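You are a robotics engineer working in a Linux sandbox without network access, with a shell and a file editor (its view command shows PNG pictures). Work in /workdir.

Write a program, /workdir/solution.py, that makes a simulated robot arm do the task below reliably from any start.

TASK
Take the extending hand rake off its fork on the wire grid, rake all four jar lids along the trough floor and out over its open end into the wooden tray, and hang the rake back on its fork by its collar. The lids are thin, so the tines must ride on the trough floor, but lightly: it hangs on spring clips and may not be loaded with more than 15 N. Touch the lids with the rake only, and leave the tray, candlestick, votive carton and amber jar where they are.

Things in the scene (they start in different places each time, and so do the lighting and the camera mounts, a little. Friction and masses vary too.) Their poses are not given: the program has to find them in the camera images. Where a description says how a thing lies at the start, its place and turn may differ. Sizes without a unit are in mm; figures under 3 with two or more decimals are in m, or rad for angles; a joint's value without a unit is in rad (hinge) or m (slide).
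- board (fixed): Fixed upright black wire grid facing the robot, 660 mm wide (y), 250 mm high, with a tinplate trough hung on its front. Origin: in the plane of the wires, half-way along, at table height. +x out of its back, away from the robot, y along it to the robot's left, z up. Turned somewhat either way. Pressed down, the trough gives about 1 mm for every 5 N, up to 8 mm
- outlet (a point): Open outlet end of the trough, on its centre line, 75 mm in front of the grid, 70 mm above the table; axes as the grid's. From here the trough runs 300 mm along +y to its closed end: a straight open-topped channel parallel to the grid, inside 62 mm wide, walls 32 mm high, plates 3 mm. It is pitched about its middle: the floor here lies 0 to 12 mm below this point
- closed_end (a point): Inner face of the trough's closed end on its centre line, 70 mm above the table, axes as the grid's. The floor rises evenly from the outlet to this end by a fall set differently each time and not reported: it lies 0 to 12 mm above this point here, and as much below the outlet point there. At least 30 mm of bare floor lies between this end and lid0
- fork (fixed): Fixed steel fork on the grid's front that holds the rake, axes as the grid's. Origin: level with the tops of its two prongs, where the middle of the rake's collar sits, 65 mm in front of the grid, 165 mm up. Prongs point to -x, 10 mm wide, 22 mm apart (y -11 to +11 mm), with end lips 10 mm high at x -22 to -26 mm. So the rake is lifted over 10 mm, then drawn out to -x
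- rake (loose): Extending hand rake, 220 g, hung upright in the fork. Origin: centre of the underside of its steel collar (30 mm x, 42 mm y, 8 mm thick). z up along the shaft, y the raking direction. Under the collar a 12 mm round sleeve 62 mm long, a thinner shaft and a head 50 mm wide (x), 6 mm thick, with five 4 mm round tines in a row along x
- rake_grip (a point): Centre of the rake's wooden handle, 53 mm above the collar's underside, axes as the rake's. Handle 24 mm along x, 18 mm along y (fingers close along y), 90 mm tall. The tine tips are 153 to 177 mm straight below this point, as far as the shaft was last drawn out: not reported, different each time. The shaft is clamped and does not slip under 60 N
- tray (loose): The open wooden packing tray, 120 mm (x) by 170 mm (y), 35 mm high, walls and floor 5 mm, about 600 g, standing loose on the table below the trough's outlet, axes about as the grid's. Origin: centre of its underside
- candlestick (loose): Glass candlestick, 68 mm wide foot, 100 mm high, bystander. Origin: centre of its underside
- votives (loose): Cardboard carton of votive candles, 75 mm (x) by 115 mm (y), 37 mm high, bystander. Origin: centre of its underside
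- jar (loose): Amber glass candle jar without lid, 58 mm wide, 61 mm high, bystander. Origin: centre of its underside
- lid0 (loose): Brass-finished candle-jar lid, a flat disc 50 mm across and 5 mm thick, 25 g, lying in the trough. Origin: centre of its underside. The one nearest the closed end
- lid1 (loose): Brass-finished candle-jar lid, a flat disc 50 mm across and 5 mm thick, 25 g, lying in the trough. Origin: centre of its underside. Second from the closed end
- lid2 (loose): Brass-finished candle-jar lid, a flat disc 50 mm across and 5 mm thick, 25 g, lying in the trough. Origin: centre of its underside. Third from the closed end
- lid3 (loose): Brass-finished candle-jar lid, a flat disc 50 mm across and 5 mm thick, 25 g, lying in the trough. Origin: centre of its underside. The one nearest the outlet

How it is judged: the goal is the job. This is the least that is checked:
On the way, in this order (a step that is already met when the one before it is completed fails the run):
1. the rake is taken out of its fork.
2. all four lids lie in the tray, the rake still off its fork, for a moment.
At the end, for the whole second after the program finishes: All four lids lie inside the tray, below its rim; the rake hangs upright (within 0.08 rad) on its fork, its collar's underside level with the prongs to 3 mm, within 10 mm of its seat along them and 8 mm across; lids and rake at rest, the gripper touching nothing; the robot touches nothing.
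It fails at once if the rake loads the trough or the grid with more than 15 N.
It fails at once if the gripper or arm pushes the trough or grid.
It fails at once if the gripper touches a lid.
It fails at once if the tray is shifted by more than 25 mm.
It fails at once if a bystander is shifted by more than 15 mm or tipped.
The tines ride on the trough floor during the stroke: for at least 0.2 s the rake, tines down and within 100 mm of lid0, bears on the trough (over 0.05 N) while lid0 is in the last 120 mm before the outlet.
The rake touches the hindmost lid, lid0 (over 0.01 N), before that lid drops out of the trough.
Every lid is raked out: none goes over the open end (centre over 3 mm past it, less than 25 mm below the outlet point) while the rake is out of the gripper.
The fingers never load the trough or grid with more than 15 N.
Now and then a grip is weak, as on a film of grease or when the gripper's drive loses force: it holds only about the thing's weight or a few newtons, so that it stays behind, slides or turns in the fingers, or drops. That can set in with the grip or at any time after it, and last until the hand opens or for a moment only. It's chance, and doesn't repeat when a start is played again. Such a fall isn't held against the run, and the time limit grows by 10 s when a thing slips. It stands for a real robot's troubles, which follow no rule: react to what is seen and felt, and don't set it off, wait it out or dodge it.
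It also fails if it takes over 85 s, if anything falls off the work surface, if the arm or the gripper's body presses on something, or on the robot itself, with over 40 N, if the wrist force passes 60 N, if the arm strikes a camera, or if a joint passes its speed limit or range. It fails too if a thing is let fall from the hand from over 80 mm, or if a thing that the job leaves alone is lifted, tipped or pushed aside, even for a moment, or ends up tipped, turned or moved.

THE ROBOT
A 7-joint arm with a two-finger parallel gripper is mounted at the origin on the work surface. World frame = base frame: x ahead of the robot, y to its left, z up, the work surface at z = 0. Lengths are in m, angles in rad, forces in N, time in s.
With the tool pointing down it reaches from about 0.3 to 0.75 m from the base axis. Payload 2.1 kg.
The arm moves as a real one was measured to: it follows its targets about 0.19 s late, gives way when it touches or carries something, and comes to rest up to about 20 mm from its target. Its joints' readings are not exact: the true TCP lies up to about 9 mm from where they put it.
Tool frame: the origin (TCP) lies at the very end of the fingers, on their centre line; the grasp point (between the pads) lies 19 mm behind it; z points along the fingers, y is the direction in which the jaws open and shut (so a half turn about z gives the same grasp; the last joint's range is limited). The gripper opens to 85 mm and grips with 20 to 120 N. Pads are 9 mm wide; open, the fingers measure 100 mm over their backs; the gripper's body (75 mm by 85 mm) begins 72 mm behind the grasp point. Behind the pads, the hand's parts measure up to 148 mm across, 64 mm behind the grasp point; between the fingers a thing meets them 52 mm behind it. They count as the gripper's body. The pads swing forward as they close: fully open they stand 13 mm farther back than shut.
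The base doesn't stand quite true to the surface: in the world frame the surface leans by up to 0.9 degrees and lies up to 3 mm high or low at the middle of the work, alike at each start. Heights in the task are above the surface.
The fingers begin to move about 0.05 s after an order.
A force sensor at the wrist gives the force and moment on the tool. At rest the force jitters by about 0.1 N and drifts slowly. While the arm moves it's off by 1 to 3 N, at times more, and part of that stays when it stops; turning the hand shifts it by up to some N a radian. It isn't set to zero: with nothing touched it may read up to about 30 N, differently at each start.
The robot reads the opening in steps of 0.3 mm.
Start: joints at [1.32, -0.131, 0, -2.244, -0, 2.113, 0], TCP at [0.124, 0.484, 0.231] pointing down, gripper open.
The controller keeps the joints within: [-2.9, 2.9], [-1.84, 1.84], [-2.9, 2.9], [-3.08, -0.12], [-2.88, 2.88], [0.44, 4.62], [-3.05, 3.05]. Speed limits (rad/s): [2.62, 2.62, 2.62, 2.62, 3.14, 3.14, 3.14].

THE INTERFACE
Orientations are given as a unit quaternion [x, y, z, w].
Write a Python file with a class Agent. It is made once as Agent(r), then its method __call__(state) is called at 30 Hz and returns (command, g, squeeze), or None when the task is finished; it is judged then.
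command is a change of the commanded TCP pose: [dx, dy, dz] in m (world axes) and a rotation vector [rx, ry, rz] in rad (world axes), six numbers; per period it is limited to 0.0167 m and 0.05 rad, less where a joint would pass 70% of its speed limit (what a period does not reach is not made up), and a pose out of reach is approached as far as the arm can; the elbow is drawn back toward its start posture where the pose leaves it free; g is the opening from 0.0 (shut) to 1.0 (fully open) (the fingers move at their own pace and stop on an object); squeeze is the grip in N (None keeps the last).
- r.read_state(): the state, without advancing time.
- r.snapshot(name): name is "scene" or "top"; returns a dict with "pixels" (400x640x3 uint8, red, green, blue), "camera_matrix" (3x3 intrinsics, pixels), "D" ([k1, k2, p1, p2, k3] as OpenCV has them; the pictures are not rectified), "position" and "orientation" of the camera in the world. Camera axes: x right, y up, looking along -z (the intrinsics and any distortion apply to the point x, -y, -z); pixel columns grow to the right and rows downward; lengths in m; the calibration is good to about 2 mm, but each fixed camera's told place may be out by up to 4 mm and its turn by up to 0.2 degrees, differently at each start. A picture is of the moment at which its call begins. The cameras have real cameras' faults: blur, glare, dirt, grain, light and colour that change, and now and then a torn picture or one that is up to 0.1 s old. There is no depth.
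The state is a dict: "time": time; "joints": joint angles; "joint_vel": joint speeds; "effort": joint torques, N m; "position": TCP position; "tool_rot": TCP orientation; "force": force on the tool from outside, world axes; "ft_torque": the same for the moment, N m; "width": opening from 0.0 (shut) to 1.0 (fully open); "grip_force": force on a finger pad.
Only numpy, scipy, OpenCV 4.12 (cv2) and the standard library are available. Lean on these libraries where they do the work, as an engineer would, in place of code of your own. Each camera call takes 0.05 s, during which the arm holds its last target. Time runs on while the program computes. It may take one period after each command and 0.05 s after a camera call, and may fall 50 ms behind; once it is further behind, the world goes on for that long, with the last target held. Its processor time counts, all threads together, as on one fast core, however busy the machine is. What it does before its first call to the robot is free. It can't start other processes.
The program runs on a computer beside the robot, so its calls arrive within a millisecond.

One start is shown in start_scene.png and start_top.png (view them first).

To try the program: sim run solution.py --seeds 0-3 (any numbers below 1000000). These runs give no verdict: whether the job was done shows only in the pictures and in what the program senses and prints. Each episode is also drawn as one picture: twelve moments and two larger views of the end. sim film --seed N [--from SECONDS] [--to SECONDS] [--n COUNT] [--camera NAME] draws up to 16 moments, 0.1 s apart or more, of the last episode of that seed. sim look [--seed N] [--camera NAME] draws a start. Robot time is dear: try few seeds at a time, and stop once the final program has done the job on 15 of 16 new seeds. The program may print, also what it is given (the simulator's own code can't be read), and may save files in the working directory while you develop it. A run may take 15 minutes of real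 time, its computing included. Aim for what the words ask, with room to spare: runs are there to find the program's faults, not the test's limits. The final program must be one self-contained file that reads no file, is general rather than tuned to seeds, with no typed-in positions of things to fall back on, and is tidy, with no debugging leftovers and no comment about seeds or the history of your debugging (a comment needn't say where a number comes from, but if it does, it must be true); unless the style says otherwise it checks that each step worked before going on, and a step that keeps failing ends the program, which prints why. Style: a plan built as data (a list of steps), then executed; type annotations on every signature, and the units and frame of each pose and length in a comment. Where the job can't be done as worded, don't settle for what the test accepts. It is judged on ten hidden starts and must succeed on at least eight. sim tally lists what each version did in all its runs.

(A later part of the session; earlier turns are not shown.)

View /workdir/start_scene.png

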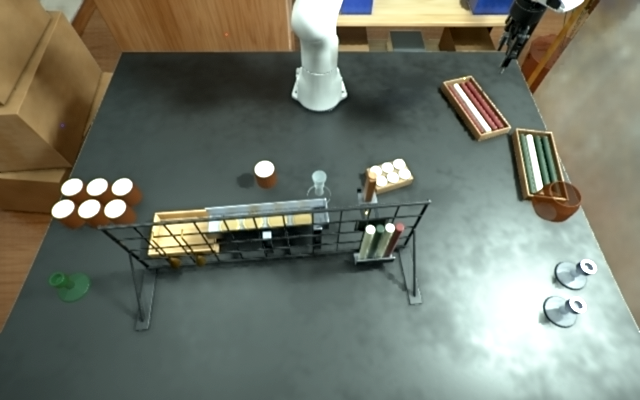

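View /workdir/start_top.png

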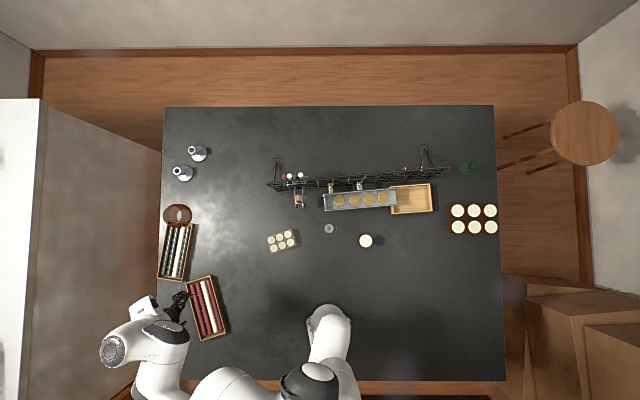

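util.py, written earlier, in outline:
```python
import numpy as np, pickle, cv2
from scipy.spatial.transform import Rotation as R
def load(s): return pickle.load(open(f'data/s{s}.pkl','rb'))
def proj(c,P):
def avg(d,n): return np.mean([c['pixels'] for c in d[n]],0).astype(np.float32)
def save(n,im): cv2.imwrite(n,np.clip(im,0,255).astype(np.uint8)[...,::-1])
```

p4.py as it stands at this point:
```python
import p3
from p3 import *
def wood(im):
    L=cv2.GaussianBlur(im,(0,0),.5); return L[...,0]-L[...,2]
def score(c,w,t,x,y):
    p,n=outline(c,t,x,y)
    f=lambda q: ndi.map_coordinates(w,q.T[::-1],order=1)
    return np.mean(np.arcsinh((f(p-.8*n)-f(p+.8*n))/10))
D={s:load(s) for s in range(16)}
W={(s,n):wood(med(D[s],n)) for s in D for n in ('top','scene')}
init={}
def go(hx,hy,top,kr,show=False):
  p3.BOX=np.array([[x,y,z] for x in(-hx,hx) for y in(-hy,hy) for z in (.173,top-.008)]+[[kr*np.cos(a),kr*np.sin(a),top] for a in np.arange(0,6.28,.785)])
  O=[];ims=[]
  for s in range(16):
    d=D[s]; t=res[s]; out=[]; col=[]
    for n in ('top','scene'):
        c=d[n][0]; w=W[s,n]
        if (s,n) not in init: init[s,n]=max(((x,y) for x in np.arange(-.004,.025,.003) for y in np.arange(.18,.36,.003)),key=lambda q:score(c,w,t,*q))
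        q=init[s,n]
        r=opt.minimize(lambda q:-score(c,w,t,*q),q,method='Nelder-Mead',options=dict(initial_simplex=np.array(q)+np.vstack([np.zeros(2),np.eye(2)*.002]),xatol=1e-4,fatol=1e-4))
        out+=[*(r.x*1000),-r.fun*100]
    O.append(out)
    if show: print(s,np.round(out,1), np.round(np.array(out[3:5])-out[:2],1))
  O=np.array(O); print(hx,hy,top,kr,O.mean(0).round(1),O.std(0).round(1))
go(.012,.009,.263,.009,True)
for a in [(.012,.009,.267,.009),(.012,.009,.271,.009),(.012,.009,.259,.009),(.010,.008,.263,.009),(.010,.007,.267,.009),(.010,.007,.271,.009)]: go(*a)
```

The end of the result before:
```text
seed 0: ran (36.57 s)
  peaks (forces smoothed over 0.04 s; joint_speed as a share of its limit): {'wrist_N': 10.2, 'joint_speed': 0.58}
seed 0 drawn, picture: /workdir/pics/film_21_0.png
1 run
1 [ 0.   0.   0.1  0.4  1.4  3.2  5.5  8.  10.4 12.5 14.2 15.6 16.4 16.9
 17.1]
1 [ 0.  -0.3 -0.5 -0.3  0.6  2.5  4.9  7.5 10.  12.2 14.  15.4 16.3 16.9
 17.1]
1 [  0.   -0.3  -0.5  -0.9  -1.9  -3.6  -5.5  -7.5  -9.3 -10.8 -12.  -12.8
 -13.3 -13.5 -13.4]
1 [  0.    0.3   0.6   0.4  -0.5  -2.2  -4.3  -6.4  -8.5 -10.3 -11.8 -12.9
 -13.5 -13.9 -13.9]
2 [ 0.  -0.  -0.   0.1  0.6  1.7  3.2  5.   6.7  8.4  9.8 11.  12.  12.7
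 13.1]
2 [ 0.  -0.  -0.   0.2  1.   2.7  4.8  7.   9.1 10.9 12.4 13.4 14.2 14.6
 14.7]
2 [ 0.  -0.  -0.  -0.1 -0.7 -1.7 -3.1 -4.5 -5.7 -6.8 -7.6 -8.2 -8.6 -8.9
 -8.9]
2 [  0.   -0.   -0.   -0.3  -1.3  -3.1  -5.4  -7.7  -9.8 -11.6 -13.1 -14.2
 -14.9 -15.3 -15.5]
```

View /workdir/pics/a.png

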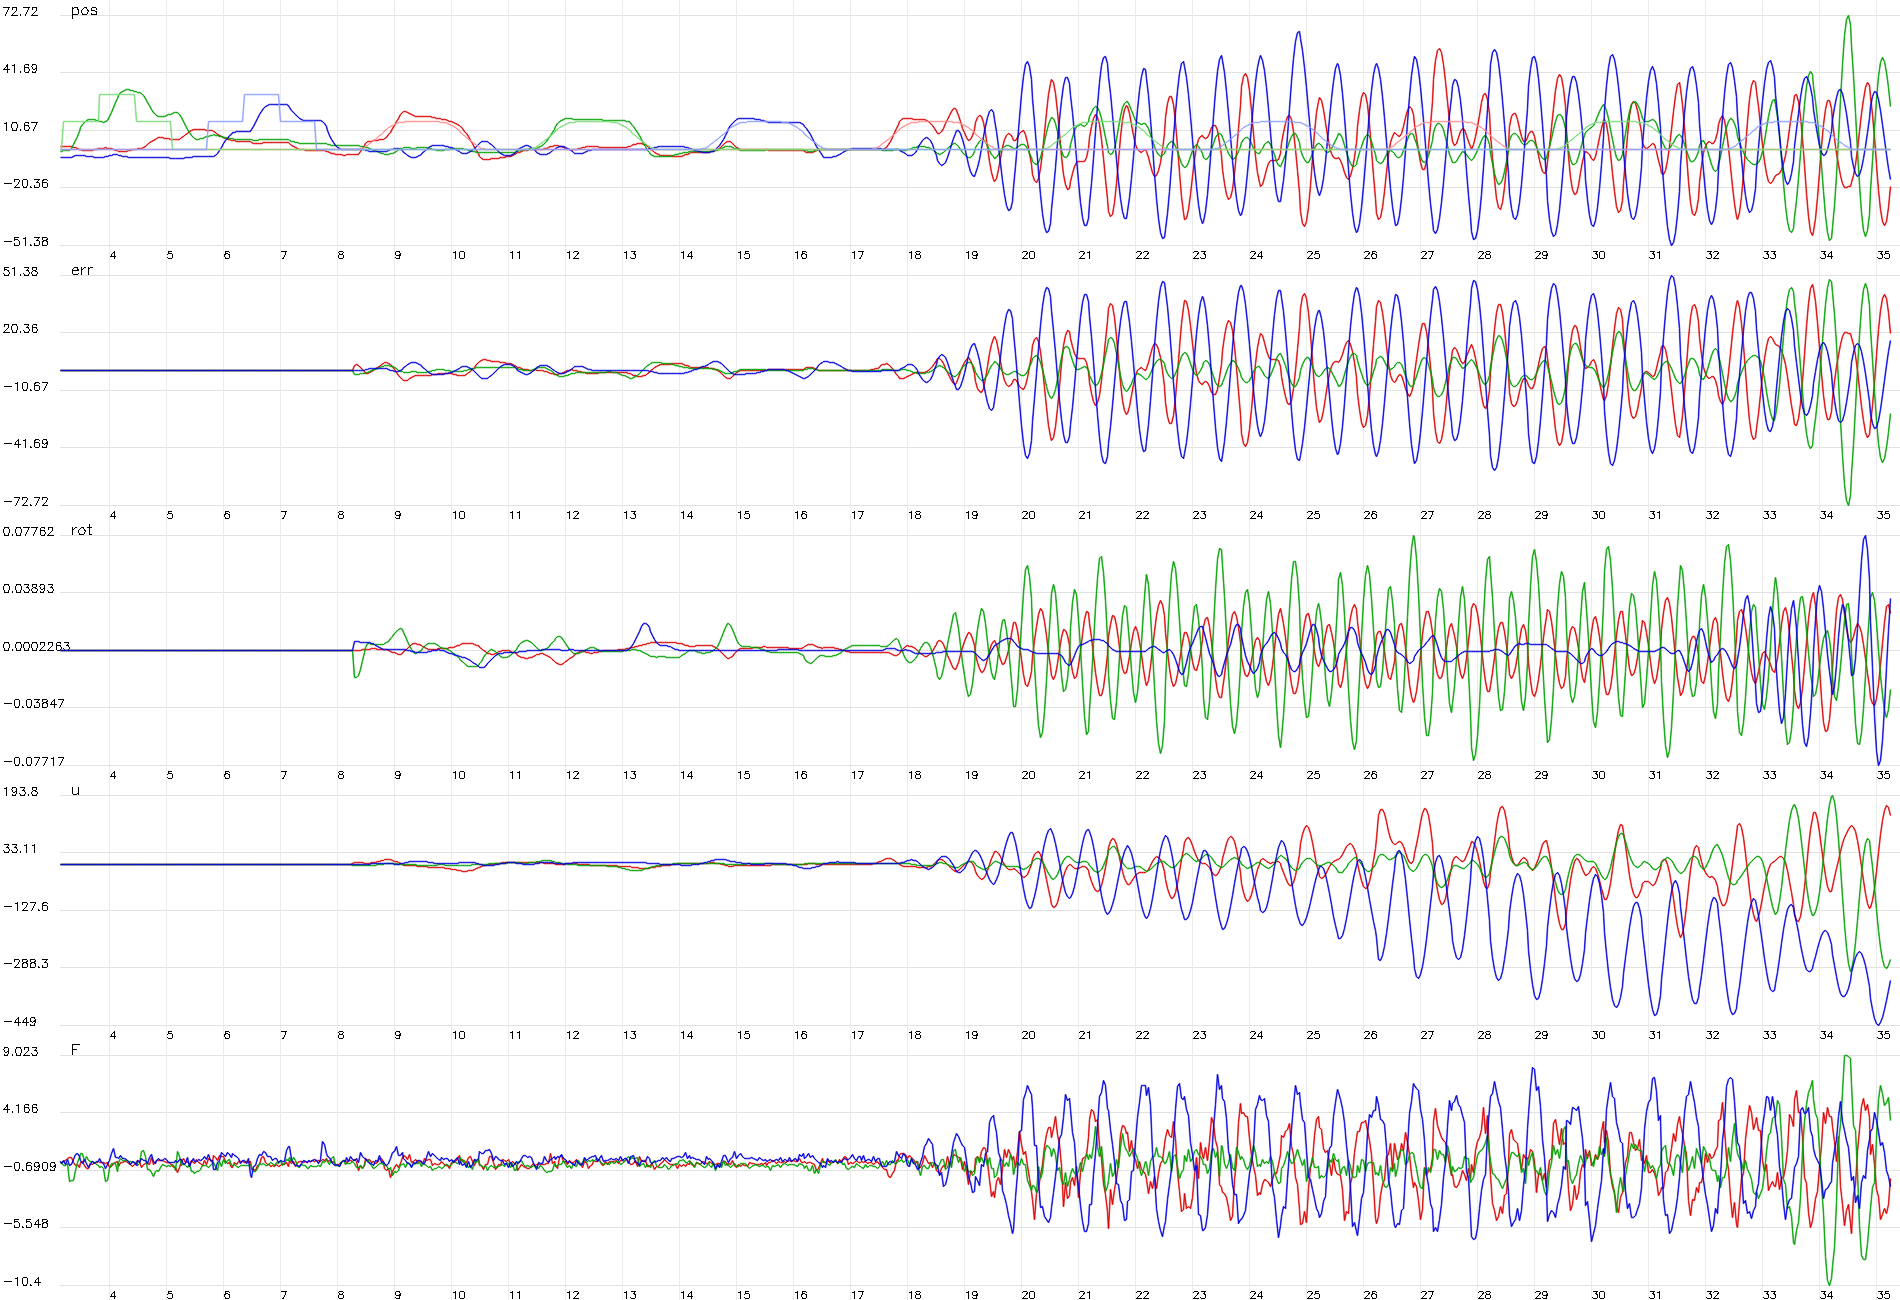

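```bash
cd /workdir; cat > kin.py <<'E'
from util import *
DH=[(0,.333,0),(0,0,-np.pi/2),(0,.316,np.pi/2),(.0825,0,np.pi/2),(-.0825,.384,-np.pi/2),(0,0,np.pi/2),(.088,0,np.pi/2)]
def fk(q):
    T=np.eye(4);Z=[];O=[]
    for (a,d,al),t in zip(DH,q):
        ca,sa,c,s=np.cos(al),np.sin(al),np.cos(t),np.sin(t)
        T=T@np.array([[c,-s,0,a],[s*ca,c*ca,-sa,-d*sa],[s*sa,c*sa,ca,d*ca],[0,0,0,1]]);Z.append(T[:3,2]);O.append(T[:3,3])
    return T,np.array(Z),np.array(O)
def jac(q,p):
    T,Z,O=fk(q); return np.vstack([np.cross(Z,p-O).T,Z.T])
E
python3 - <<'E'
from kin import *
np.set_printoptions(precision=4,suppress=True,linewidth=160)
for s,yaw in ((0,-.1178),(1,.1088)):
    L,P=pickle.load(open(f'data/e1_{s}.pkl','rb'))
    g=lambda k:np.array([l[k] for l in L]); t=g('time'); q=g('joints'); p=g('position'); c=g('cmd')
    T,_,_=fk(q[200]); print(T[:3,:3].T@(p[200]-T[:3,3]), q[200], q[-1])
    rot=R.from_euler('z',yaw)*R.from_euler('x',np.pi)
    e=np.c_[c-p,(rot*R.from_quat(g('tool_rot')).inv()).as_rotvec()]
    v=np.gradient(q,t,axis=0)
    # backlash state
    S=np.zeros_like(q)
    for i in range(1,len(q)): S[i]=np.clip(S[i-1]+(q[i]-q[i-1])/.0005,-1,1)
    A=[];b=[]
    W=np.array([1,1,1,.3,.3,.3])
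    for i in np.where(t>4.2)[0]:
        J=jac(q[i],p[i]); A.append(W[:,None]*np.c_[J*S[i],J@v[i],np.eye(6)]); b.append(W*e[i])
    A=np.vstack(A);b=np.concatenate(b); x=np.linalg.lstsq(A,b,rcond=None)[0]
    print(x,'res',(b-A@x).reshape(-1,6).std(0),'raw',b.reshape(-1,6).std(0))
    if s==0:
        m=t>4.2
        plot('pics/a.png',t[m],[('q1-4',(q-q[200])[m,:4].clip(-.08,.08)),('q5-7',(q-q[200])[m,4:].clip(-.08,.08)),('e',b.reshape(-1,6)[:,:3].clip(-.02,.02)),('res',(b-A@x).reshape(-1,6)),('eff',(g('effort')-g('effort')[200])[m])])
E
```

View /workdir/pics/a.png

```text
[-0.     -0.      0.2984] [ 0.5804  0.3938 -0.0829 -1.3675  0.0386  1.7739  0.5949] [ 0.2116  0.1427 -0.071  -1.7069  0.0076  1.8296  0.2711]
[ 0.0012  0.001  -0.0033  0.0013 -0.0122  0.0059  0.0108  0.2574 -0.0013 -0.0049  0.0038 -0.016  -0.0067  0.0053] res [0.0035 0.0032 0.0019 0.002  0.0024 0.0021] raw [0.0036 0.0068 0.0026 0.0025 0.0032 0.0035]
[-0.     -0.      0.2984] [ 0.4     0.2499 -0.1137 -1.5788  0.0407  1.8421  0.1518] [-0.0281  0.1869 -0.0747 -1.6484  0.0104  1.816  -0.2001]
[ 0.0007  0.0008 -0.0004  0.0017 -0.0032  0.0077  0.0116  0.2119 -0.0011 -0.0037  0.0041 -0.0123 -0.0026  0.0031] res [0.0036 0.0025 0.0021 0.0021 0.0028 0.0026] raw [0.0038 0.0063 0.0028 0.0022 0.0036 0.0037]
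```

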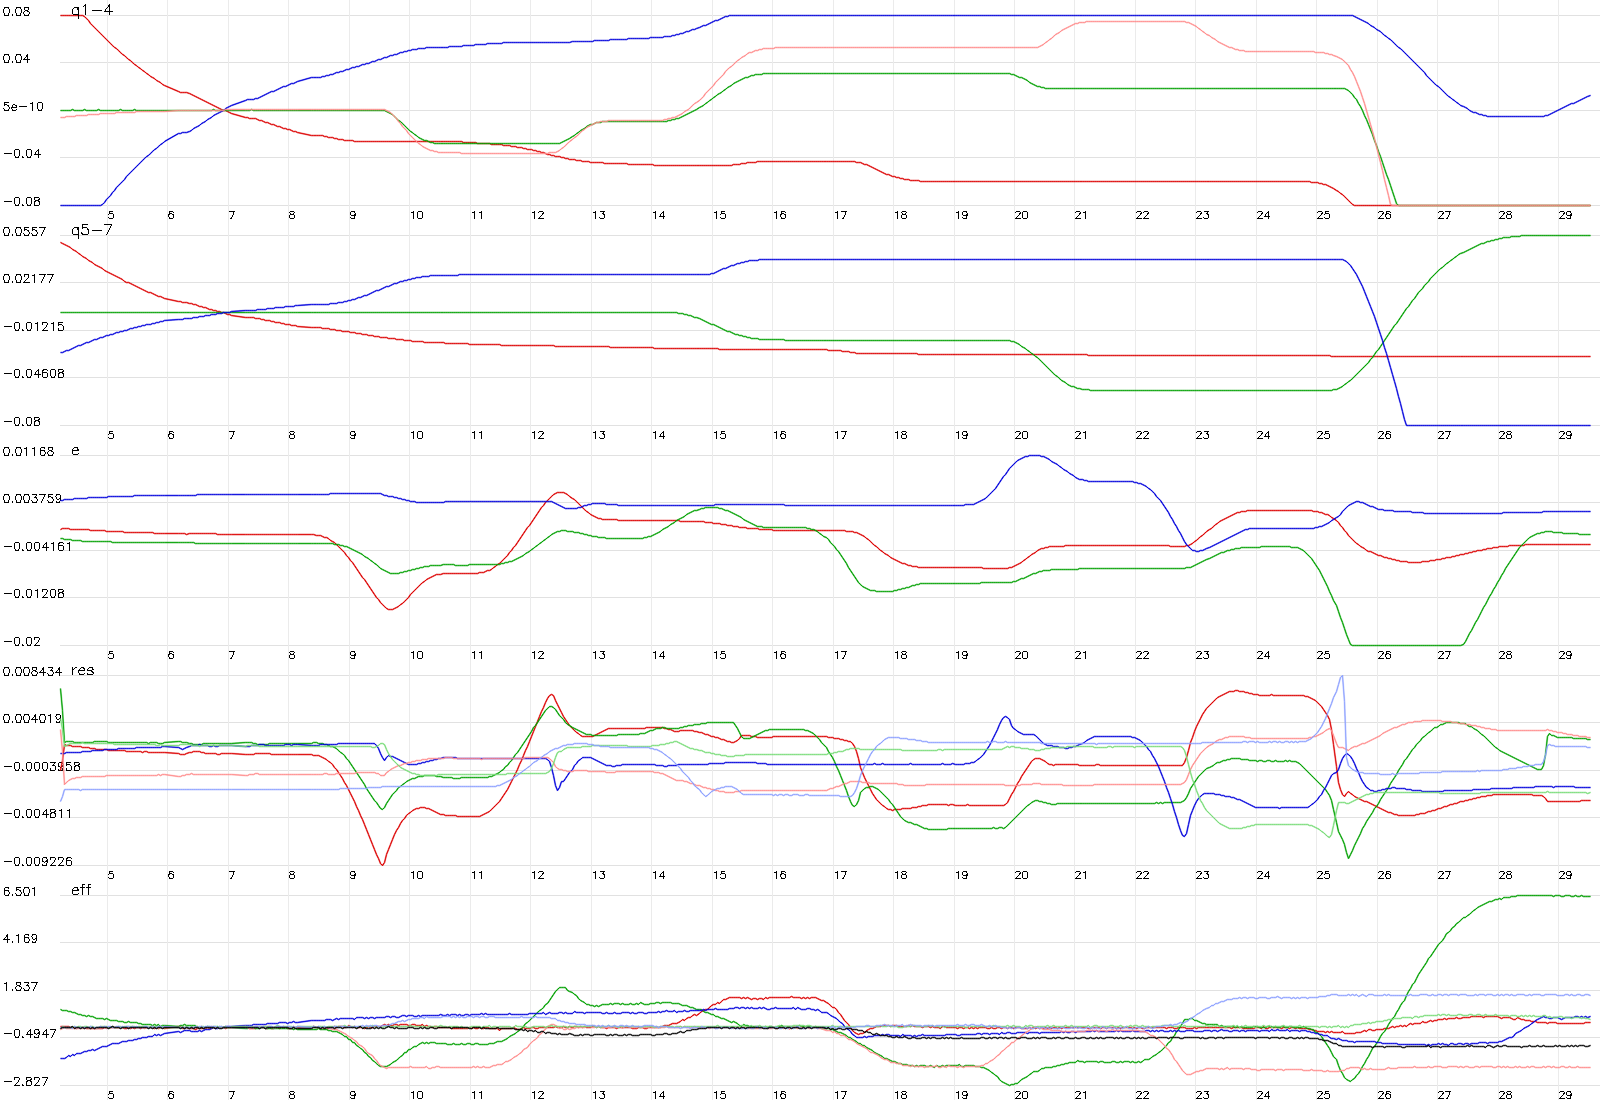

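```bash
cd /workdir; cat > solution.py <<'E'
"""Take the rake off its fork, rake four lids out of the trough, hang the rake back.

Units are m, rad, N and s throughout. Frames:
  world   the robot's base frame.
  trough  origin on the table under the middle of the trough, axes as the grid's:
          x toward the grid, y toward the closed end, z up.
Vision places the trough and the rake to some millimetres. The arm's own readings are no
better, so once the rake is held, the fork's slot and the trough's floor are found by touch.
"""
from __future__ import annotations

import itertools
from collections import deque
from dataclasses import dataclass
from typing import Any, Callable, Generator, Sequence

import cv2
import numpy as np
from scipy import ndimage, optimize
from scipy.spatial.transform import Rotation

Array = np.ndarray
Command = tuple[Array, float, float]
Motion = Generator[Command, None, Any]

DT = 1 / 30  # s, control period
X, Y, Z = 0, 1, 2
UNIT = np.eye(3)

# Trough and lids: m, trough frame.
TROUGH_END = 0.150  # y of the closed end; the outlet is at minus this
FLOOR_Z = 0.070  # floor height at the middle
MEAN_SLOPE = 0.04  # rise of the floor along y, middle of its range
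RIM_X, RIM_Z = 0.0325, 0.102  # centre line of a side wall's top edge, at the middle
LID_RADIUS = 0.025
HEAD_PLAY = 0.006  # between the rake's head and each wall

# Fork and rake: m; heights in the trough frame with the rake hanging.
FORK_X, FORK_Z = 0.010, 0.165
SLEEVE_PLAY = 0.005  # between the sleeve and each prong
LIP_PLAY = 0.007  # between the seated collar and the lips
HANDLE_THICKNESS = 0.018
GRASP_Z = FORK_Z + 0.058 - 0.019  # TCP height that puts the pads just above the handle's middle
JAW_SPAN = 0.085

# Offsets of the TCP from where it holds the seated rake: m, trough axes.
LIFT_OVER_LIPS = 0.019
DRAW_CLEAR_SLEEVE = 0.043
DRAW_CLEAR_HEAD = 0.060
CARRY_LIFT = 0.088  # the longest rake clears the highest rim
FLOOR_LIFT = (0.005, 0.040)  # range in which the tines can meet the floor

SQUEEZE = 100.0  # N
TOUCH_FORCE = 1.8  # N, taken as contact
RIDE_FORCE = 4.0  # N, tines on the floor
STOP_FORCE = 9.0  # N, any motion is given up


class StepFailed(Exception):
    """A step did not do what it should; the message says why."""


# ---------------------------------------------------------------- vision

def to_world(pose: Sequence[float], points: Array) -> Array:
    """Trough-frame points (..., 3; m) in the world, for a trough pose (x m, y m, yaw rad; world)."""
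    c, s = np.cos(pose[2]), np.sin(pose[2])
    return np.asarray(points) @ np.array([[c, s, 0], [-s, c, 0], [0, 0, 1]]) + [pose[0], pose[1], 0]


def stack(x: Array | float, y: Array | float, z: Array | float) -> Array:
    """Points (..., 3) from broadcast coordinates."""
    return np.stack(np.broadcast_arrays(x, y, z), -1)


class View:
    """A denoised picture from a fixed camera, with its calibration."""

    def __init__(self, shots: list[dict]) -> None:
        frames = np.sort(np.array([shot["pixels"] for shot in shots]), axis=0)
        self.rgb = frames[1:-1].mean(axis=0, dtype=np.float32)  # trimmed mean: drops torn frames
        self.matrix, self.distortion = shots[0]["camera_matrix"], shots[0]["D"]
        self.position = shots[0]["position"]  # m, world
        self.axes = Rotation.from_quat(shots[0]["orientation"]).as_matrix() * [1, -1, -1]

    def project(self, points: Array) -> Array:
        """Pixels (..., 2; column, row) of world points (..., 3; m)."""
        local = (points.reshape(-1, 3) - self.position) @ self.axes
        pixels, _ = cv2.projectPoints(local, np.zeros(3), np.zeros(3), self.matrix, self.distortion)
        return pixels.reshape(points.shape[:-1] + (2,))

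    def sample(self, image: Array, points: Array) -> Array:
        """Values of a one-channel image at world points (..., 3; m)."""
        return interpolate(image, self.project(points))

    def yellowness(self) -> Array:
        """Log ratio of yellow to blue, which does not depend on brightness."""
        log = np.log(cv2.GaussianBlur(self.rgb, (0, 0), 0.6) + 15)
        return (log[..., 0] + log[..., 1]) / 2 - log[..., 2]


def interpolate(image: Array, pixels: Array) -> Array:
    """Bilinear values of a one-channel image at pixels (..., 2; column, row)."""
    return ndimage.map_coordinates(image, [pixels[..., 1], pixels[..., 0]], order=1, mode="nearest")


def refine(score: Callable[[Array], float], start: Array, steps: Sequence[float]) -> Array:
    """The local maximum of score near start; steps are the first strides, in start's units."""
    simplex = start + np.vstack([np.zeros(len(steps)), np.diag(steps)])
    options = {"initial_simplex": simplex, "xatol": 1e-4, "fatol": 1e-3}
    return optimize.minimize(lambda p: -score(p), start, method="Nelder-Mead", options=options).x


def find_lids(view: View) -> Array:
    """Centres (4, 2; m, world) of the best row of four yellow discs, the leftmost first."""
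    cell = 0.003  # m
    xs, ys = np.meshgrid(np.arange(0.28, 0.80, cell), np.arange(-0.45, 0.45, cell), indexing="ij")
    plane = view.sample(view.yellowness(), stack(xs, ys, FLOOR_Z + 0.005))
    du, dv = np.mgrid[-11:12, -11:12] * cell
    radius = np.hypot(du, dv)

    def mean_over(mask: Array) -> Array:
        return cv2.filter2D(plane, -1, mask / mask.sum())

    ring = (radius > LID_RADIUS + 0.001) & (radius < LID_RADIUS + 0.006)
    around = [mean_over(ring & (du * a >= 0) & (dv * b >= 0)) for a in (-1, 1) for b in (-1, 1)]
    score = mean_over(radius < LID_RADIUS - 0.004) - np.max(around, axis=0)
    is_peak = (score == ndimage.maximum_filter(score, 11)) & (score > 0.03)
    peaks = stack(xs, ys, score)[is_peak]
    peaks = peaks[np.argsort(-peaks[:, 2])[:10]]
    rows = []
    for row in map(np.array, itertools.combinations(peaks[np.argsort(-peaks[:, Y])], 4)):
        gaps = np.linalg.norm(np.diff(row[:, :2], axis=0), axis=1)
        if gaps.min() < 0.044 or gaps.max() > 0.085:
            continue
        line = np.polyfit(row[:, Y], row[:, X], 1)
        if abs(line[0]) < 0.5 and np.abs(np.polyval(line, row[:, Y]) - row[:, X]).max() < 0.012:
            rows.append(row)
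    if not rows:
        raise StepFailed("no row of four lids is seen")
    return max(rows, key=lambda row: row[:, 2].sum())[:, :2]


def find_trough(view: View, lids: Array) -> Array:
    """Trough pose (x m, y m, yaw rad; world) from its bright rim around the lids (m, world)."""
    grey = np.log(cv2.GaussianBlur(view.rgb.mean(axis=2), (0, 0), 0.6) + 15)
    along, across = np.linspace(-0.12, 0.145, 50), np.linspace(-0.028, 0.028, 12)
    flank = np.array([[-0.005], [0.0], [0.005]])  # m: inside the rim, on it, outside it
    sides = np.hstack([stack(s * (RIM_X + flank), along, RIM_Z + MEAN_SLOPE * along) for s in (-1, 1)])
    end = stack(across, TROUGH_END + 0.0015 + flank, RIM_Z + MEAN_SLOPE * TROUGH_END)

    def side_score(pose: Array) -> float:
        return view.sample(grey, to_world(pose, sides)).mean(axis=1) @ [-1, 2, -1]

    def end_score(pose: Array) -> float:
        return view.sample(grey, to_world(pose, end)).mean(axis=1) @ [-0.3, 1, -0.7]

    pose = np.r_[lids.mean(axis=0), -np.arctan(np.polyfit(lids[:, Y], lids[:, X], 1)[0])]
    shifts = itertools.product(np.arange(-0.01, 0.011, 0.002), [0], np.arange(-0.09, 0.091, 0.015))
    pose = max((pose + shift for shift in shifts), key=side_score)
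    slid = to_world(pose, stack(0, np.arange(-0.025, 0.035, 0.001), 0))
    pose = max((np.r_[p[:2], pose[2]] for p in slid), key=end_score)
    pose = refine(lambda p: side_score(p) + end_score(p), pose, (0.001, 0.001, 0.005))
    if side_score(pose) < 0.08:
        raise StepFailed("the trough's rim is not seen around the lids")
    return pose


def find_handle(view: View, trough: Array) -> Array:
    """Place (x, y; m, trough frame) of the hanging rake, from its wooden handle's outline."""
    blurred = cv2.GaussianBlur(view.rgb, (0, 0), 0.5)
    warmth = blurred[..., 0] - blurred[..., 2]
    corners = np.array(list(itertools.product((-0.010, 0.010), (-0.008, 0.008), (0.008, 0.100))))

    def score(place: Array) -> float:
        pixels = view.project(to_world(trough, corners + [*place, FORK_Z]))
        hull = cv2.convexHull(pixels.astype(np.float32))[:, 0]
        hull = np.vstack([hull, hull[:1]])
        arc = np.r_[0, np.cumsum(np.linalg.norm(np.diff(hull, axis=0), axis=1))]
        even = np.linspace(0, arc[-1], 48, endpoint=False)
        outline = np.column_stack([np.interp(even, arc, column) for column in hull.T])
        normal = (np.roll(outline, -1, axis=0) - np.roll(outline, 1, axis=0))[:, ::-1] * [1, -1]
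        normal *= 0.8 / np.linalg.norm(normal, axis=1, keepdims=True)
        step = interpolate(warmth, outline - normal) - interpolate(warmth, outline + normal)
        return np.arcsinh(step / 10).mean()

    places = itertools.product(FORK_X + np.arange(-0.008, 0.013, 0.004), np.arange(0.18, 0.36, 0.004))
    place = refine(score, np.array(max(places, key=score)), (0.002, 0.002))
    if score(place) < 0.5:
        raise StepFailed("the rake's handle is not seen on the fork")
    return place


def floor_yellowness(view: View, trough: Array) -> tuple[Array, Array]:
    """Stations along the trough (y; m, trough frame) and the floor's yellowness at each."""
    along = np.arange(-TROUGH_END + 0.016, TROUGH_END - 0.012, 0.002)
    points = stack(np.linspace(-0.010, 0.010, 6)[:, None], along, FLOOR_Z + MEAN_SLOPE * along)
    profile = view.sample(view.yellowness(), to_world(trough, points)).mean(axis=0)
    return along, ndimage.uniform_filter1d(profile, 7)


# ---------------------------------------------------------------- arm

class Arm:
    """Servoes the TCP in the trough frame, fingers down, and feels through the wrist sensor.

    The arm lags and its joints stick, so a slow PI loop works on the difference between the
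    measured pose and the reference as a lagging arm would follow it.
    """

    KP, KI = 0.5, 3.5  # 1, 1/s
    DELAY, LAG = 3, 0.13  # periods, s
    ADMITTANCE = 0.005  # m/s per N

    def __init__(self, state: dict, trough: Array) -> None:
        self.turn = Rotation.from_euler("z", trough[2])
        self.origin = np.array([trough[0], trough[1], 0.0])  # m, world
        self.forces: deque[Array] = deque(maxlen=8)  # N, trough axes, not tared
        self.tare_force = np.zeros(3)
        self.opening = 1.0
        self.sense(state)
        self.ref = self.pose.copy()
        self.expected = self.pose.copy()
        self.history = deque([self.pose.copy() for _ in range(self.DELAY)], maxlen=self.DELAY)
        self.error = np.zeros(6)

    def sense(self, state: dict) -> None:
        """Take in the robot's state. pose is the TCP (m) and its turn from pointing down (rad)."""
        back = self.turn.inv()
        tilt = back * Rotation.from_quat(state["tool_rot"]) * Rotation.from_euler("x", np.pi)
        self.pose = np.r_[back.apply(state["position"] - self.origin), tilt.as_rotvec()]
        self.forces.append(back.apply(state["force"]))
        self.gap = state["width"] * JAW_SPAN  # m
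        self.time = state["time"]

    def point(self, depth: float) -> Array:
        """The point (m, trough frame) that lies depth (m) beyond the TCP along the fingers."""
        return self.pose[:3] + Rotation.from_rotvec(self.pose[3:]).apply([0, 0, -depth])

    def force(self, periods: int = 3) -> Array:
        """Mean force on the tool since some periods, less the tare (N, trough axes)."""
        return np.mean(list(self.forces)[-periods:], axis=0) - self.tare_force

    def tare(self) -> None:
        """Take the present force as zero."""
        self.tare_force = np.mean(self.forces, axis=0)

    def tick(self, ref: Array, press: dict[int, float] | None = None) -> Command:
        """One period toward ref (m, rad; trough frame). Axes in press hold a force (N) instead."""
        move = ref - self.ref
        self.expected += (self.history[0] - self.expected) * DT / self.LAG
        self.ref = ref.copy()
        self.history.append(ref.copy())
        error = self.expected - self.pose
        correction = self.KP * (error - self.error) + self.KI * DT * error
        self.error = error
        for axis, wanted in (press or {}).items():
            correction[axis] = self.ADMITTANCE * DT * (self.force(2)[axis] - wanted)
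            self.stay(axis)
        command = self.turn.apply((move + correction).reshape(2, 3)).ravel()
        return command, self.opening, SQUEEZE

    def stay(self, axis: int) -> None:
        """Make the present position the reference along one axis."""
        for pose in (self.ref, self.expected, *self.history):
            pose[axis] = self.pose[axis]
        self.error[axis] = 0.0

    def hold(self, seconds: float, press: dict[int, float] | None = None) -> Motion:
        """Keep the reference for some time."""
        for _ in range(round(seconds / DT)):
            yield self.tick(self.ref, press)

    def move(self, *waypoints: Sequence[float], speed: float, limit: float = STOP_FORCE) -> Motion:
        """Run through TCP waypoints (m, trough frame) at speed (m/s), stopping above limit (N)."""
        knots = np.array([self.ref] + [np.r_[p, 0, 0, 0] for p in waypoints])
        lengths = np.linalg.norm(np.diff(knots, axis=0) * [1, 1, 1, 0.25, 0.25, 0.25], axis=1)
        times = np.r_[0, np.cumsum(lengths / speed + 1e-6)]
        ramp = 6 + round(speed * 40)  # periods
        ticks = np.arange(-ramp, times[-1] / DT + ramp + 1) * DT
        path = np.column_stack([np.interp(ticks, times, column) for column in knots.T])
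        for ref in ndimage.uniform_filter1d(path, ramp, axis=0, mode="nearest")[ramp // 2:-ramp // 2]:
            yield self.tick(ref)
            if np.linalg.norm(self.force()) > limit:
                felt = self.force()
                yield from self.give_way()
                raise StepFailed(f"something is in the way (force {felt.round(1)} N)")

    def give_way(self) -> Motion:
        """Stop, and let the force on the tool die away."""
        yield from self.hold(0.5, {X: 0.0, Y: 0.0, Z: 0.0})

    def settle(self, tolerance: float, patience: float = 1.5) -> Motion:
        """Wait, for at most patience (s), until the TCP is within tolerance (m) of its reference."""
        calm = 0
        for _ in range(round(patience / DT)):
            off = np.abs(self.ref - self.pose) * [1, 1, 1, 0.2, 0.2, 0.1]
            calm = calm + 1 if off.max() < tolerance else 0
            if calm >= 4:
                return
            yield self.tick(self.ref)

    def probe(self, axis: int, reach: float, speed: float, depth: float = 0.0) -> Motion:
        """Feel along an axis for up to reach (m, signed) at speed (m/s).

        Returns the coordinate (m, trough frame) at contact of the point depth (m) beyond the
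        TCP, or None if nothing is touched.
        """
        sign, start = np.sign(reach), self.pose[axis]
        while (self.pose[axis] - start) * sign < abs(reach) and abs(self.error[axis]) < 0.015:
            yield self.tick(self.ref + np.eye(6)[axis] * sign * speed * DT)
            if -sign * self.force(2)[axis] > TOUCH_FORCE:
                lead = self.ref[axis] - self.pose[axis]
                self.stay(axis)
                command, opening, squeeze = self.tick(self.ref)
                command[:3] -= self.turn.apply(UNIT[axis] * lead)
                touched = self.point(depth)[axis]
                yield command, opening, squeeze
                return touched
        return None


# ---------------------------------------------------------------- job

class Job:
    """What is known of the scene, and the steps of the task."""

    def __init__(self, robot: Any) -> None:
        self.robot = robot
        self.arm: Arm | None = None
        self.trough = np.zeros(3)  # x m, y m, yaw rad; world
        self.handle = np.zeros(2)  # m, trough frame, as seen
        self.seat = np.zeros(3)  # m, trough frame: the TCP as read, holding the seated rake
        self.entry_y = 0.0  # m, trough frame, as seen: bare floor behind the hindmost lid
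        self.lid_contrast = 0.0

    def look(self, frames: int) -> View:
        """A picture from above."""
        return View([self.robot.snapshot("top") for _ in range(frames)])

    def survey(self) -> Motion:
        """Find the lids, the trough and the rake."""
        view = self.look(7)
        lids = find_lids(view)
        self.trough = find_trough(view, lids)
        self.handle = find_handle(view, self.trough)
        hindmost = (lids[0] - self.trough[:2]) @ [-np.sin(self.trough[2]), np.cos(self.trough[2])]
        self.entry_y = (hindmost + LID_RADIUS + TROUGH_END) / 2
        self.lid_contrast = np.ptp(floor_yellowness(view, self.trough)[1])
        self.arm = Arm(self.robot.read_state(), self.trough)
        yield from self.arm.hold(0.1)
        print('DBG', self.trough.round(4), self.handle.round(4), self.entry_y, self.lid_contrast)

    def approach(self) -> Motion:
        """Bring the open hand over the handle."""
        arm = self.arm
        arm.opening = 0.75
        above = np.r_[self.handle, GRASP_Z + 0.10]
        start = np.r_[arm.ref[:2], above[Z]]
        yield from arm.move(start + 0.2 * (above - start), above, speed=0.30, limit=np.inf)
        yield from arm.settle(0.004)

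    def grasp(self) -> Motion:
        """Close the fingers on the handle."""
        arm = self.arm
        arm.tare()
        yield from arm.move((*self.handle, GRASP_Z), speed=0.09, limit=5.0)
        yield from arm.settle(0.0012)
        yield from arm.hold(0.1)
        arm.tare()
        self.seat = arm.pose[:3].copy()
        arm.opening = 0.0
        yield from arm.hold(0.9, {Y: 0.0})
        print('DBG gap', arm.gap, arm.force(), arm.pose - np.r_[self.seat, 0, 0, 0])

    def lift(self) -> Motion:
        arm = self.arm
        yield from arm.move((self.seat[X], arm.ref[Y], self.seat[Z] + LIFT_OVER_LIPS), speed=0.04)
        yield from arm.hold(0.2)
        a = yield from arm.probe(Y, 0.02, 0.012, 0.06)
        b = yield from arm.probe(Y, -0.02, 0.012, 0.06)
        print('DBG slot', a - self.seat[Y], b - self.seat[Y], a - b)
        self.seat[Y] = (a + b) / 2
        yield from arm.move(self.seat + [0, 0, LIFT_OVER_LIPS], speed=0.03)
        yield from arm.hold(0.2)
        print('DBG weight', arm.force(8))
        arm.tare()

    def carry(self) -> Motion:
        arm = self.arm
        y = self.entry_y + self.seat[Y] - self.handle[Y]
        x = self.seat[X] - FORK_X
        z = self.seat[Z] + CARRY_LIFT
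        yield from arm.move(self.seat + [-DRAW_CLEAR_SLEEVE, 0, LIFT_OVER_LIPS], speed=0.05)
        yield from arm.move(self.seat + [-DRAW_CLEAR_HEAD, 0, CARRY_LIFT], (x - 0.04, y + 0.03, z), (x, y, z), speed=0.12)
        yield from arm.settle(0.002)

    def lower(self) -> Motion:
        arm = self.arm
        yield from arm.hold(0.1)
        print('DBG drift', arm.force(8))
        arm.tare()
        floor = yield from arm.probe(Z, -0.1, 0.025)
        print('DBG floor', floor - self.seat[Z])
        yield from arm.move((*arm.ref[:2], floor + 0.008), speed=0.03)
        x0 = arm.ref[X]
        a = yield from arm.probe(X, 0.02, 0.012, 0.15)
        b = yield from arm.probe(X, -0.025, 0.012, 0.15)
        print('DBG walls', a - x0, b - x0, a - b)
        yield from arm.move(((a + b) / 2, *arm.ref[1:3]), speed=0.03)
        floor = yield from arm.probe(Z, -0.02, 0.015)
        print('DBG floor', floor - self.seat[Z])

    def stroke(self) -> Motion:
        arm = self.arm
        yield from arm.hold(0.4, {Z: RIDE_FORCE})
        end = -TROUGH_END + 0.010 + self.seat[Y] - self.handle[Y]
        speed = 0.0
        while arm.ref[Y] > end:
            speed = min(speed + 0.1 * DT, 0.045)
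            yield arm.tick(arm.ref - np.array([0, 1, MEAN_SLOPE, 0, 0, 0]) * speed * DT, {Z: RIDE_FORCE})
        yield from arm.hold(0.4, {Z: RIDE_FORCE})

    def back(self) -> Motion:
        arm = self.arm
        z = self.seat[Z] + CARRY_LIFT
        yield from arm.move((*arm.ref[:2], z), speed=0.08, limit=12)
        yield from arm.move((arm.ref[X] - 0.04, self.seat[Y] - 0.1, z), self.seat + [-DRAW_CLEAR_HEAD, 0, CARRY_LIFT], speed=0.2)
        yield from arm.move(self.seat + [-DRAW_CLEAR_SLEEVE, 0, LIFT_OVER_LIPS + 0.004], speed=0.08)
        yield from arm.settle(0.002)
        print('DBG left', np.ptp(floor_yellowness(self.look(4), self.trough)[1]), arm.force(8))

    def hang(self) -> Motion:
        arm = self.arm
        arm.tare()
        yield from arm.move(self.seat + [0.006, 0, LIFT_OVER_LIPS + 0.004], speed=0.035)
        z = yield from arm.probe(Z, -0.04, 0.015)
        yield from arm.move((*arm.ref[:2], z + 0.004), speed=0.03)
        x = yield from arm.probe(X, -0.03, 0.012, 0.04)
        print('DBG hang', z - self.seat[Z], x - self.seat[X])
        yield from arm.move((x + LIP_PLAY, *arm.ref[1:3]), speed=0.03)
        z = yield from arm.probe(Z, -0.02, 0.012)
        yield from arm.hold(0.3, {Z: 2.2})
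        arm.opening = 0.7
        yield from arm.hold(0.7)
        arm.tare()
        yield from arm.move((*arm.ref[:2], GRASP_Z + 0.11), speed=0.12)
        yield from arm.hold(0.3)


class Agent:
    def __init__(self, r: Any) -> None:
        self.job = Job(r)
        self.running = self.execute()
        self.step = ''

    def execute(self) -> Motion:
        for self.step in 'survey approach grasp lift carry lower stroke back hang'.split():
            yield from getattr(self.job, self.step)()

    def __call__(self, state: dict) -> Command | None:
        if self.job.arm is not None:
            self.job.arm.sense(state)
        return next(self.running, None)
E
cat > mkdev.sh <<'E'
grep -v '^from __future__' solution.py | sed '1i from __future__ import annotations' > dev.py
cat >> dev.py <<'F'

import pickle, traceback
_A = Agent
class Agent(_A):
    def __init__(s, r):
        super().__init__(r); s.log=[]; s.r=r; s.last=None; s.pics={}
    def __call__(s, st):
        try: o=super().__call__(st)
        except Exception: traceback.print_exc(); print(traceback.format_exc()); o=None
        a=s.job.arm; name=getattr(s.step,'name',s.step)
        if a is not None:
            s.log.append(dict(t=st['time'],pose=a.pose.copy(),ref=a.ref.copy(),err=a.error.copy(),F=a.force(1),raw=a.forces[-1],T=st['ft_torque'],w=st['width'],gf=st['grip_force'],step=name,q=st['joints'],cmd=None if o is None else o[0]))
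            if name!=s.last: s.last=name; s.pics.setdefault('steps',[]).append((name,round(st['time'],1)))
            if len(s.log)%150==0 or o is None:
                s.key='%d'%(abs(s.job.trough[0]+s.job.trough[1])*1e8%1e6)
                if o is None:
                    s.pics['end']=[[s.r.snapshot(n) for i in range(3)] for n in ('top','scene')]; print('steps',' '.join('%s@%s'%x for x in s.pics['steps']))
                if len(s.log)<=150: print('KEY',s.key)
                if o is None or len(s.log)%450==0: pickle.dump((s.log,s.pics,s.job.trough),open(f'data/k{s.key}.pkl','wb'))
        return o
F
E
cat > run.sh <<'E'
sh mkdev.sh; sim run dev.py --seeds $1 > run.log; cat run.log >> all.log; grep -v -e 'KEY' -e 'printed:' run.log | sed 's/peaks (.*limit)://'
python3 - <<'F'
import re,os
for b in re.split(r'(?m)^(?=seed \d+:)',open('run.log').read()):
    m=re.match(r'seed (\d+):.*?KEY (\d+)',b,re.S)
    if m and os.path.exists(f'data/k{m[2]}.pkl'): os.rename(f'data/k{m[2]}.pkl',f'data/r{m[1]}.pkl')
F
E
cat > pl.py <<'E'
from util import *
import sys
L,P,T=pickle.load(open(f'data/r{sys.argv[1]}.pkl','rb'))
a,b=(float(sys.argv[2]),float(sys.argv[3])) if len(sys.argv)>2 else (5,99)
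L=[l for l in L if a<=l['t']<=b]; g=lambda k:np.array([l[k] for l in L])
p=g('pose');r=g('ref')
plot('pics/a.png',g('t'),[('x',np.c_[p[:,0],r[:,0]]*1e3),('y',np.c_[p[:,1],r[:,1]]*1e3),('z',np.c_[p[:,2],r[:,2]]*1e3),('err',g('err')[:,:3]*1e3),('rot',p[:,3:]),('F',g('F')),('T',g('T')-g('T')[0]),('gap,gf',np.c_[g('w')*85,g('gf')])],W=1900,H=200)
E
python3 - <<'E'
import solution as S, time
from util import *
for s in range(16):
    d=load(s); t0=time.time(); v=S.View(d['top']); l=S.find_lids(v); t=S.find_trough(v,l); h=S.find_handle(v,t)
    print(s,t.round(4),h.round(4),np.ptp(S.floor_yellowness(v,t)[1]).round(2),round(time.time()-t0,2))
E
bash run.sh 0-1; python3 pl.py 0
```

View /workdir/pics/a.png

```text
0 [ 0.5485  0.0598 -0.1178] [0.0129 0.2774] 0.41 0.24
1 [ 0.6278 -0.0615  0.1096] [0.0138 0.2538] 0.44 0.22
2 [ 0.6039 -0.0716 -0.0945] [0.013  0.2261] 0.46 0.18
3 [0.5306 0.0135 0.0304] [0.0125 0.234 ] 0.44 0.18
4 [ 0.55   -0.0922 -0.0977] [0.0172 0.2397] 0.48 0.17
5 [ 0.5152 -0.1027 -0.0494] [0.018  0.2277] 0.43 0.17
6 [ 0.503   0.03   -0.0266] [0.0076 0.2501] 0.46 0.24
7 [ 0.5798  0.0243 -0.0592] [0.0106 0.285 ] 0.43 0.19
8 [0.5297 0.0231 0.0695] [0.0105 0.2502] 0.51 0.18
9 [ 0.5163 -0.0223  0.0633] [0.0139 0.293 ] 0.39 0.19
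10 [ 0.5772 -0.0592 -0.0873] [0.0136 0.2862] 0.5 0.17
11 [ 0.4256 -0.0936 -0.1074] [0.0128 0.2356] 0.29 0.17
12 [ 0.6034  0.0398 -0.0777] [0.0102 0.2318] 0.42 0.19
13 [ 0.4957  0.0456 -0.0602] [0.0101 0.226 ] 0.41 0.19
14 [ 0.6218 -0.0897  0.0881] [0.0162 0.2771] 0.44 0.16
15 [ 0.5368 -0.0924 -0.1121] [0.0148 0.2526] 0.44 0.18
seed 0: ran (46.34 s, 0.09 s of it while the program computed)
   {'wrist_N': 4.1, 'joint_speed': 0.32}
    DBG [ 0.5485  0.0598 -0.1177] [0.013  0.2774] 0.1312643529840159 0.40778828
    DBG gap 0.015735948477751758 [ 0.38945609 -0.99574072  0.27653946] [ 0.00155983 -0.00251533  0.00037705  0.00038882 -0.00307379 -0.00069743]
    DBG slot -0.0025004682248859766 -0.013365916269543365 0.010865448044657389
    DBG weight [-0.01639617 -0.19816458 -2.23017695]
    DBG drift [ 0.05677912  0.2883194  -0.0011239 ]
    DBG floor 0.03454136001751512
    DBG walls 0.0053873214391121785 -0.008645386846003295 0.014032708285115474
    DBG floor 0.03478764312348731
    DBG left 0.005572049 [ 0.08425906 -0.41116308 -0.01795581]
    DBG hang 0.0004712934163392801 -0.007526733702477197
    steps survey@0.0 approach@0.5 grasp@4.6 lift@7.8 carry@11.2 lower@15.9 stroke@23.1 back@30.2 hang@35.4
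seed 1: ran (46.45 s, 0.13 s of it while the program computed)
   {'wrist_N': 5.84, 'joint_speed': 0.29}
    DBG [ 0.6278 -0.0615  0.1095] [0.0138 0.2537] 0.12914531445706023 0.4350283
    DBG gap 0.015735948477751758 [-0.08737023 -0.22083188  1.53893562] [ 0.00126925 -0.00891006  0.00080132 -0.00554235 -0.00450777 -0.00392272]
    DBG slot -0.007868274124271935 -0.01873758119700611 0.010869307072734175
    DBG weight [ 0.14241233 -0.11412548 -2.2020785 ]
    DBG drift [-0.36843836 -0.01643211 -0.28669795]
    DBG floor 0.018255382683009108
    DBG walls 0.0056342896237834795 -0.007891190497538145 0.013525480121321624
    DBG floor 0.01857981529184169
    DBG left 0.013331104 [ 0.22814822 -0.12256804  0.27901166]
    DBG hang 0.0007307498476302188 -0.00754733963321317
    steps survey@0.0 approach@0.6 grasp@4.8 lift@8.1 carry@11.5 lower@15.9 stroke@23.7 back@30.7 hang@35.9
seed 0 drawn, picture: /workdir/pics/film_23_0.png
seed 1 drawn, picture: /workdir/pics/film_23_1.png
2 run
```

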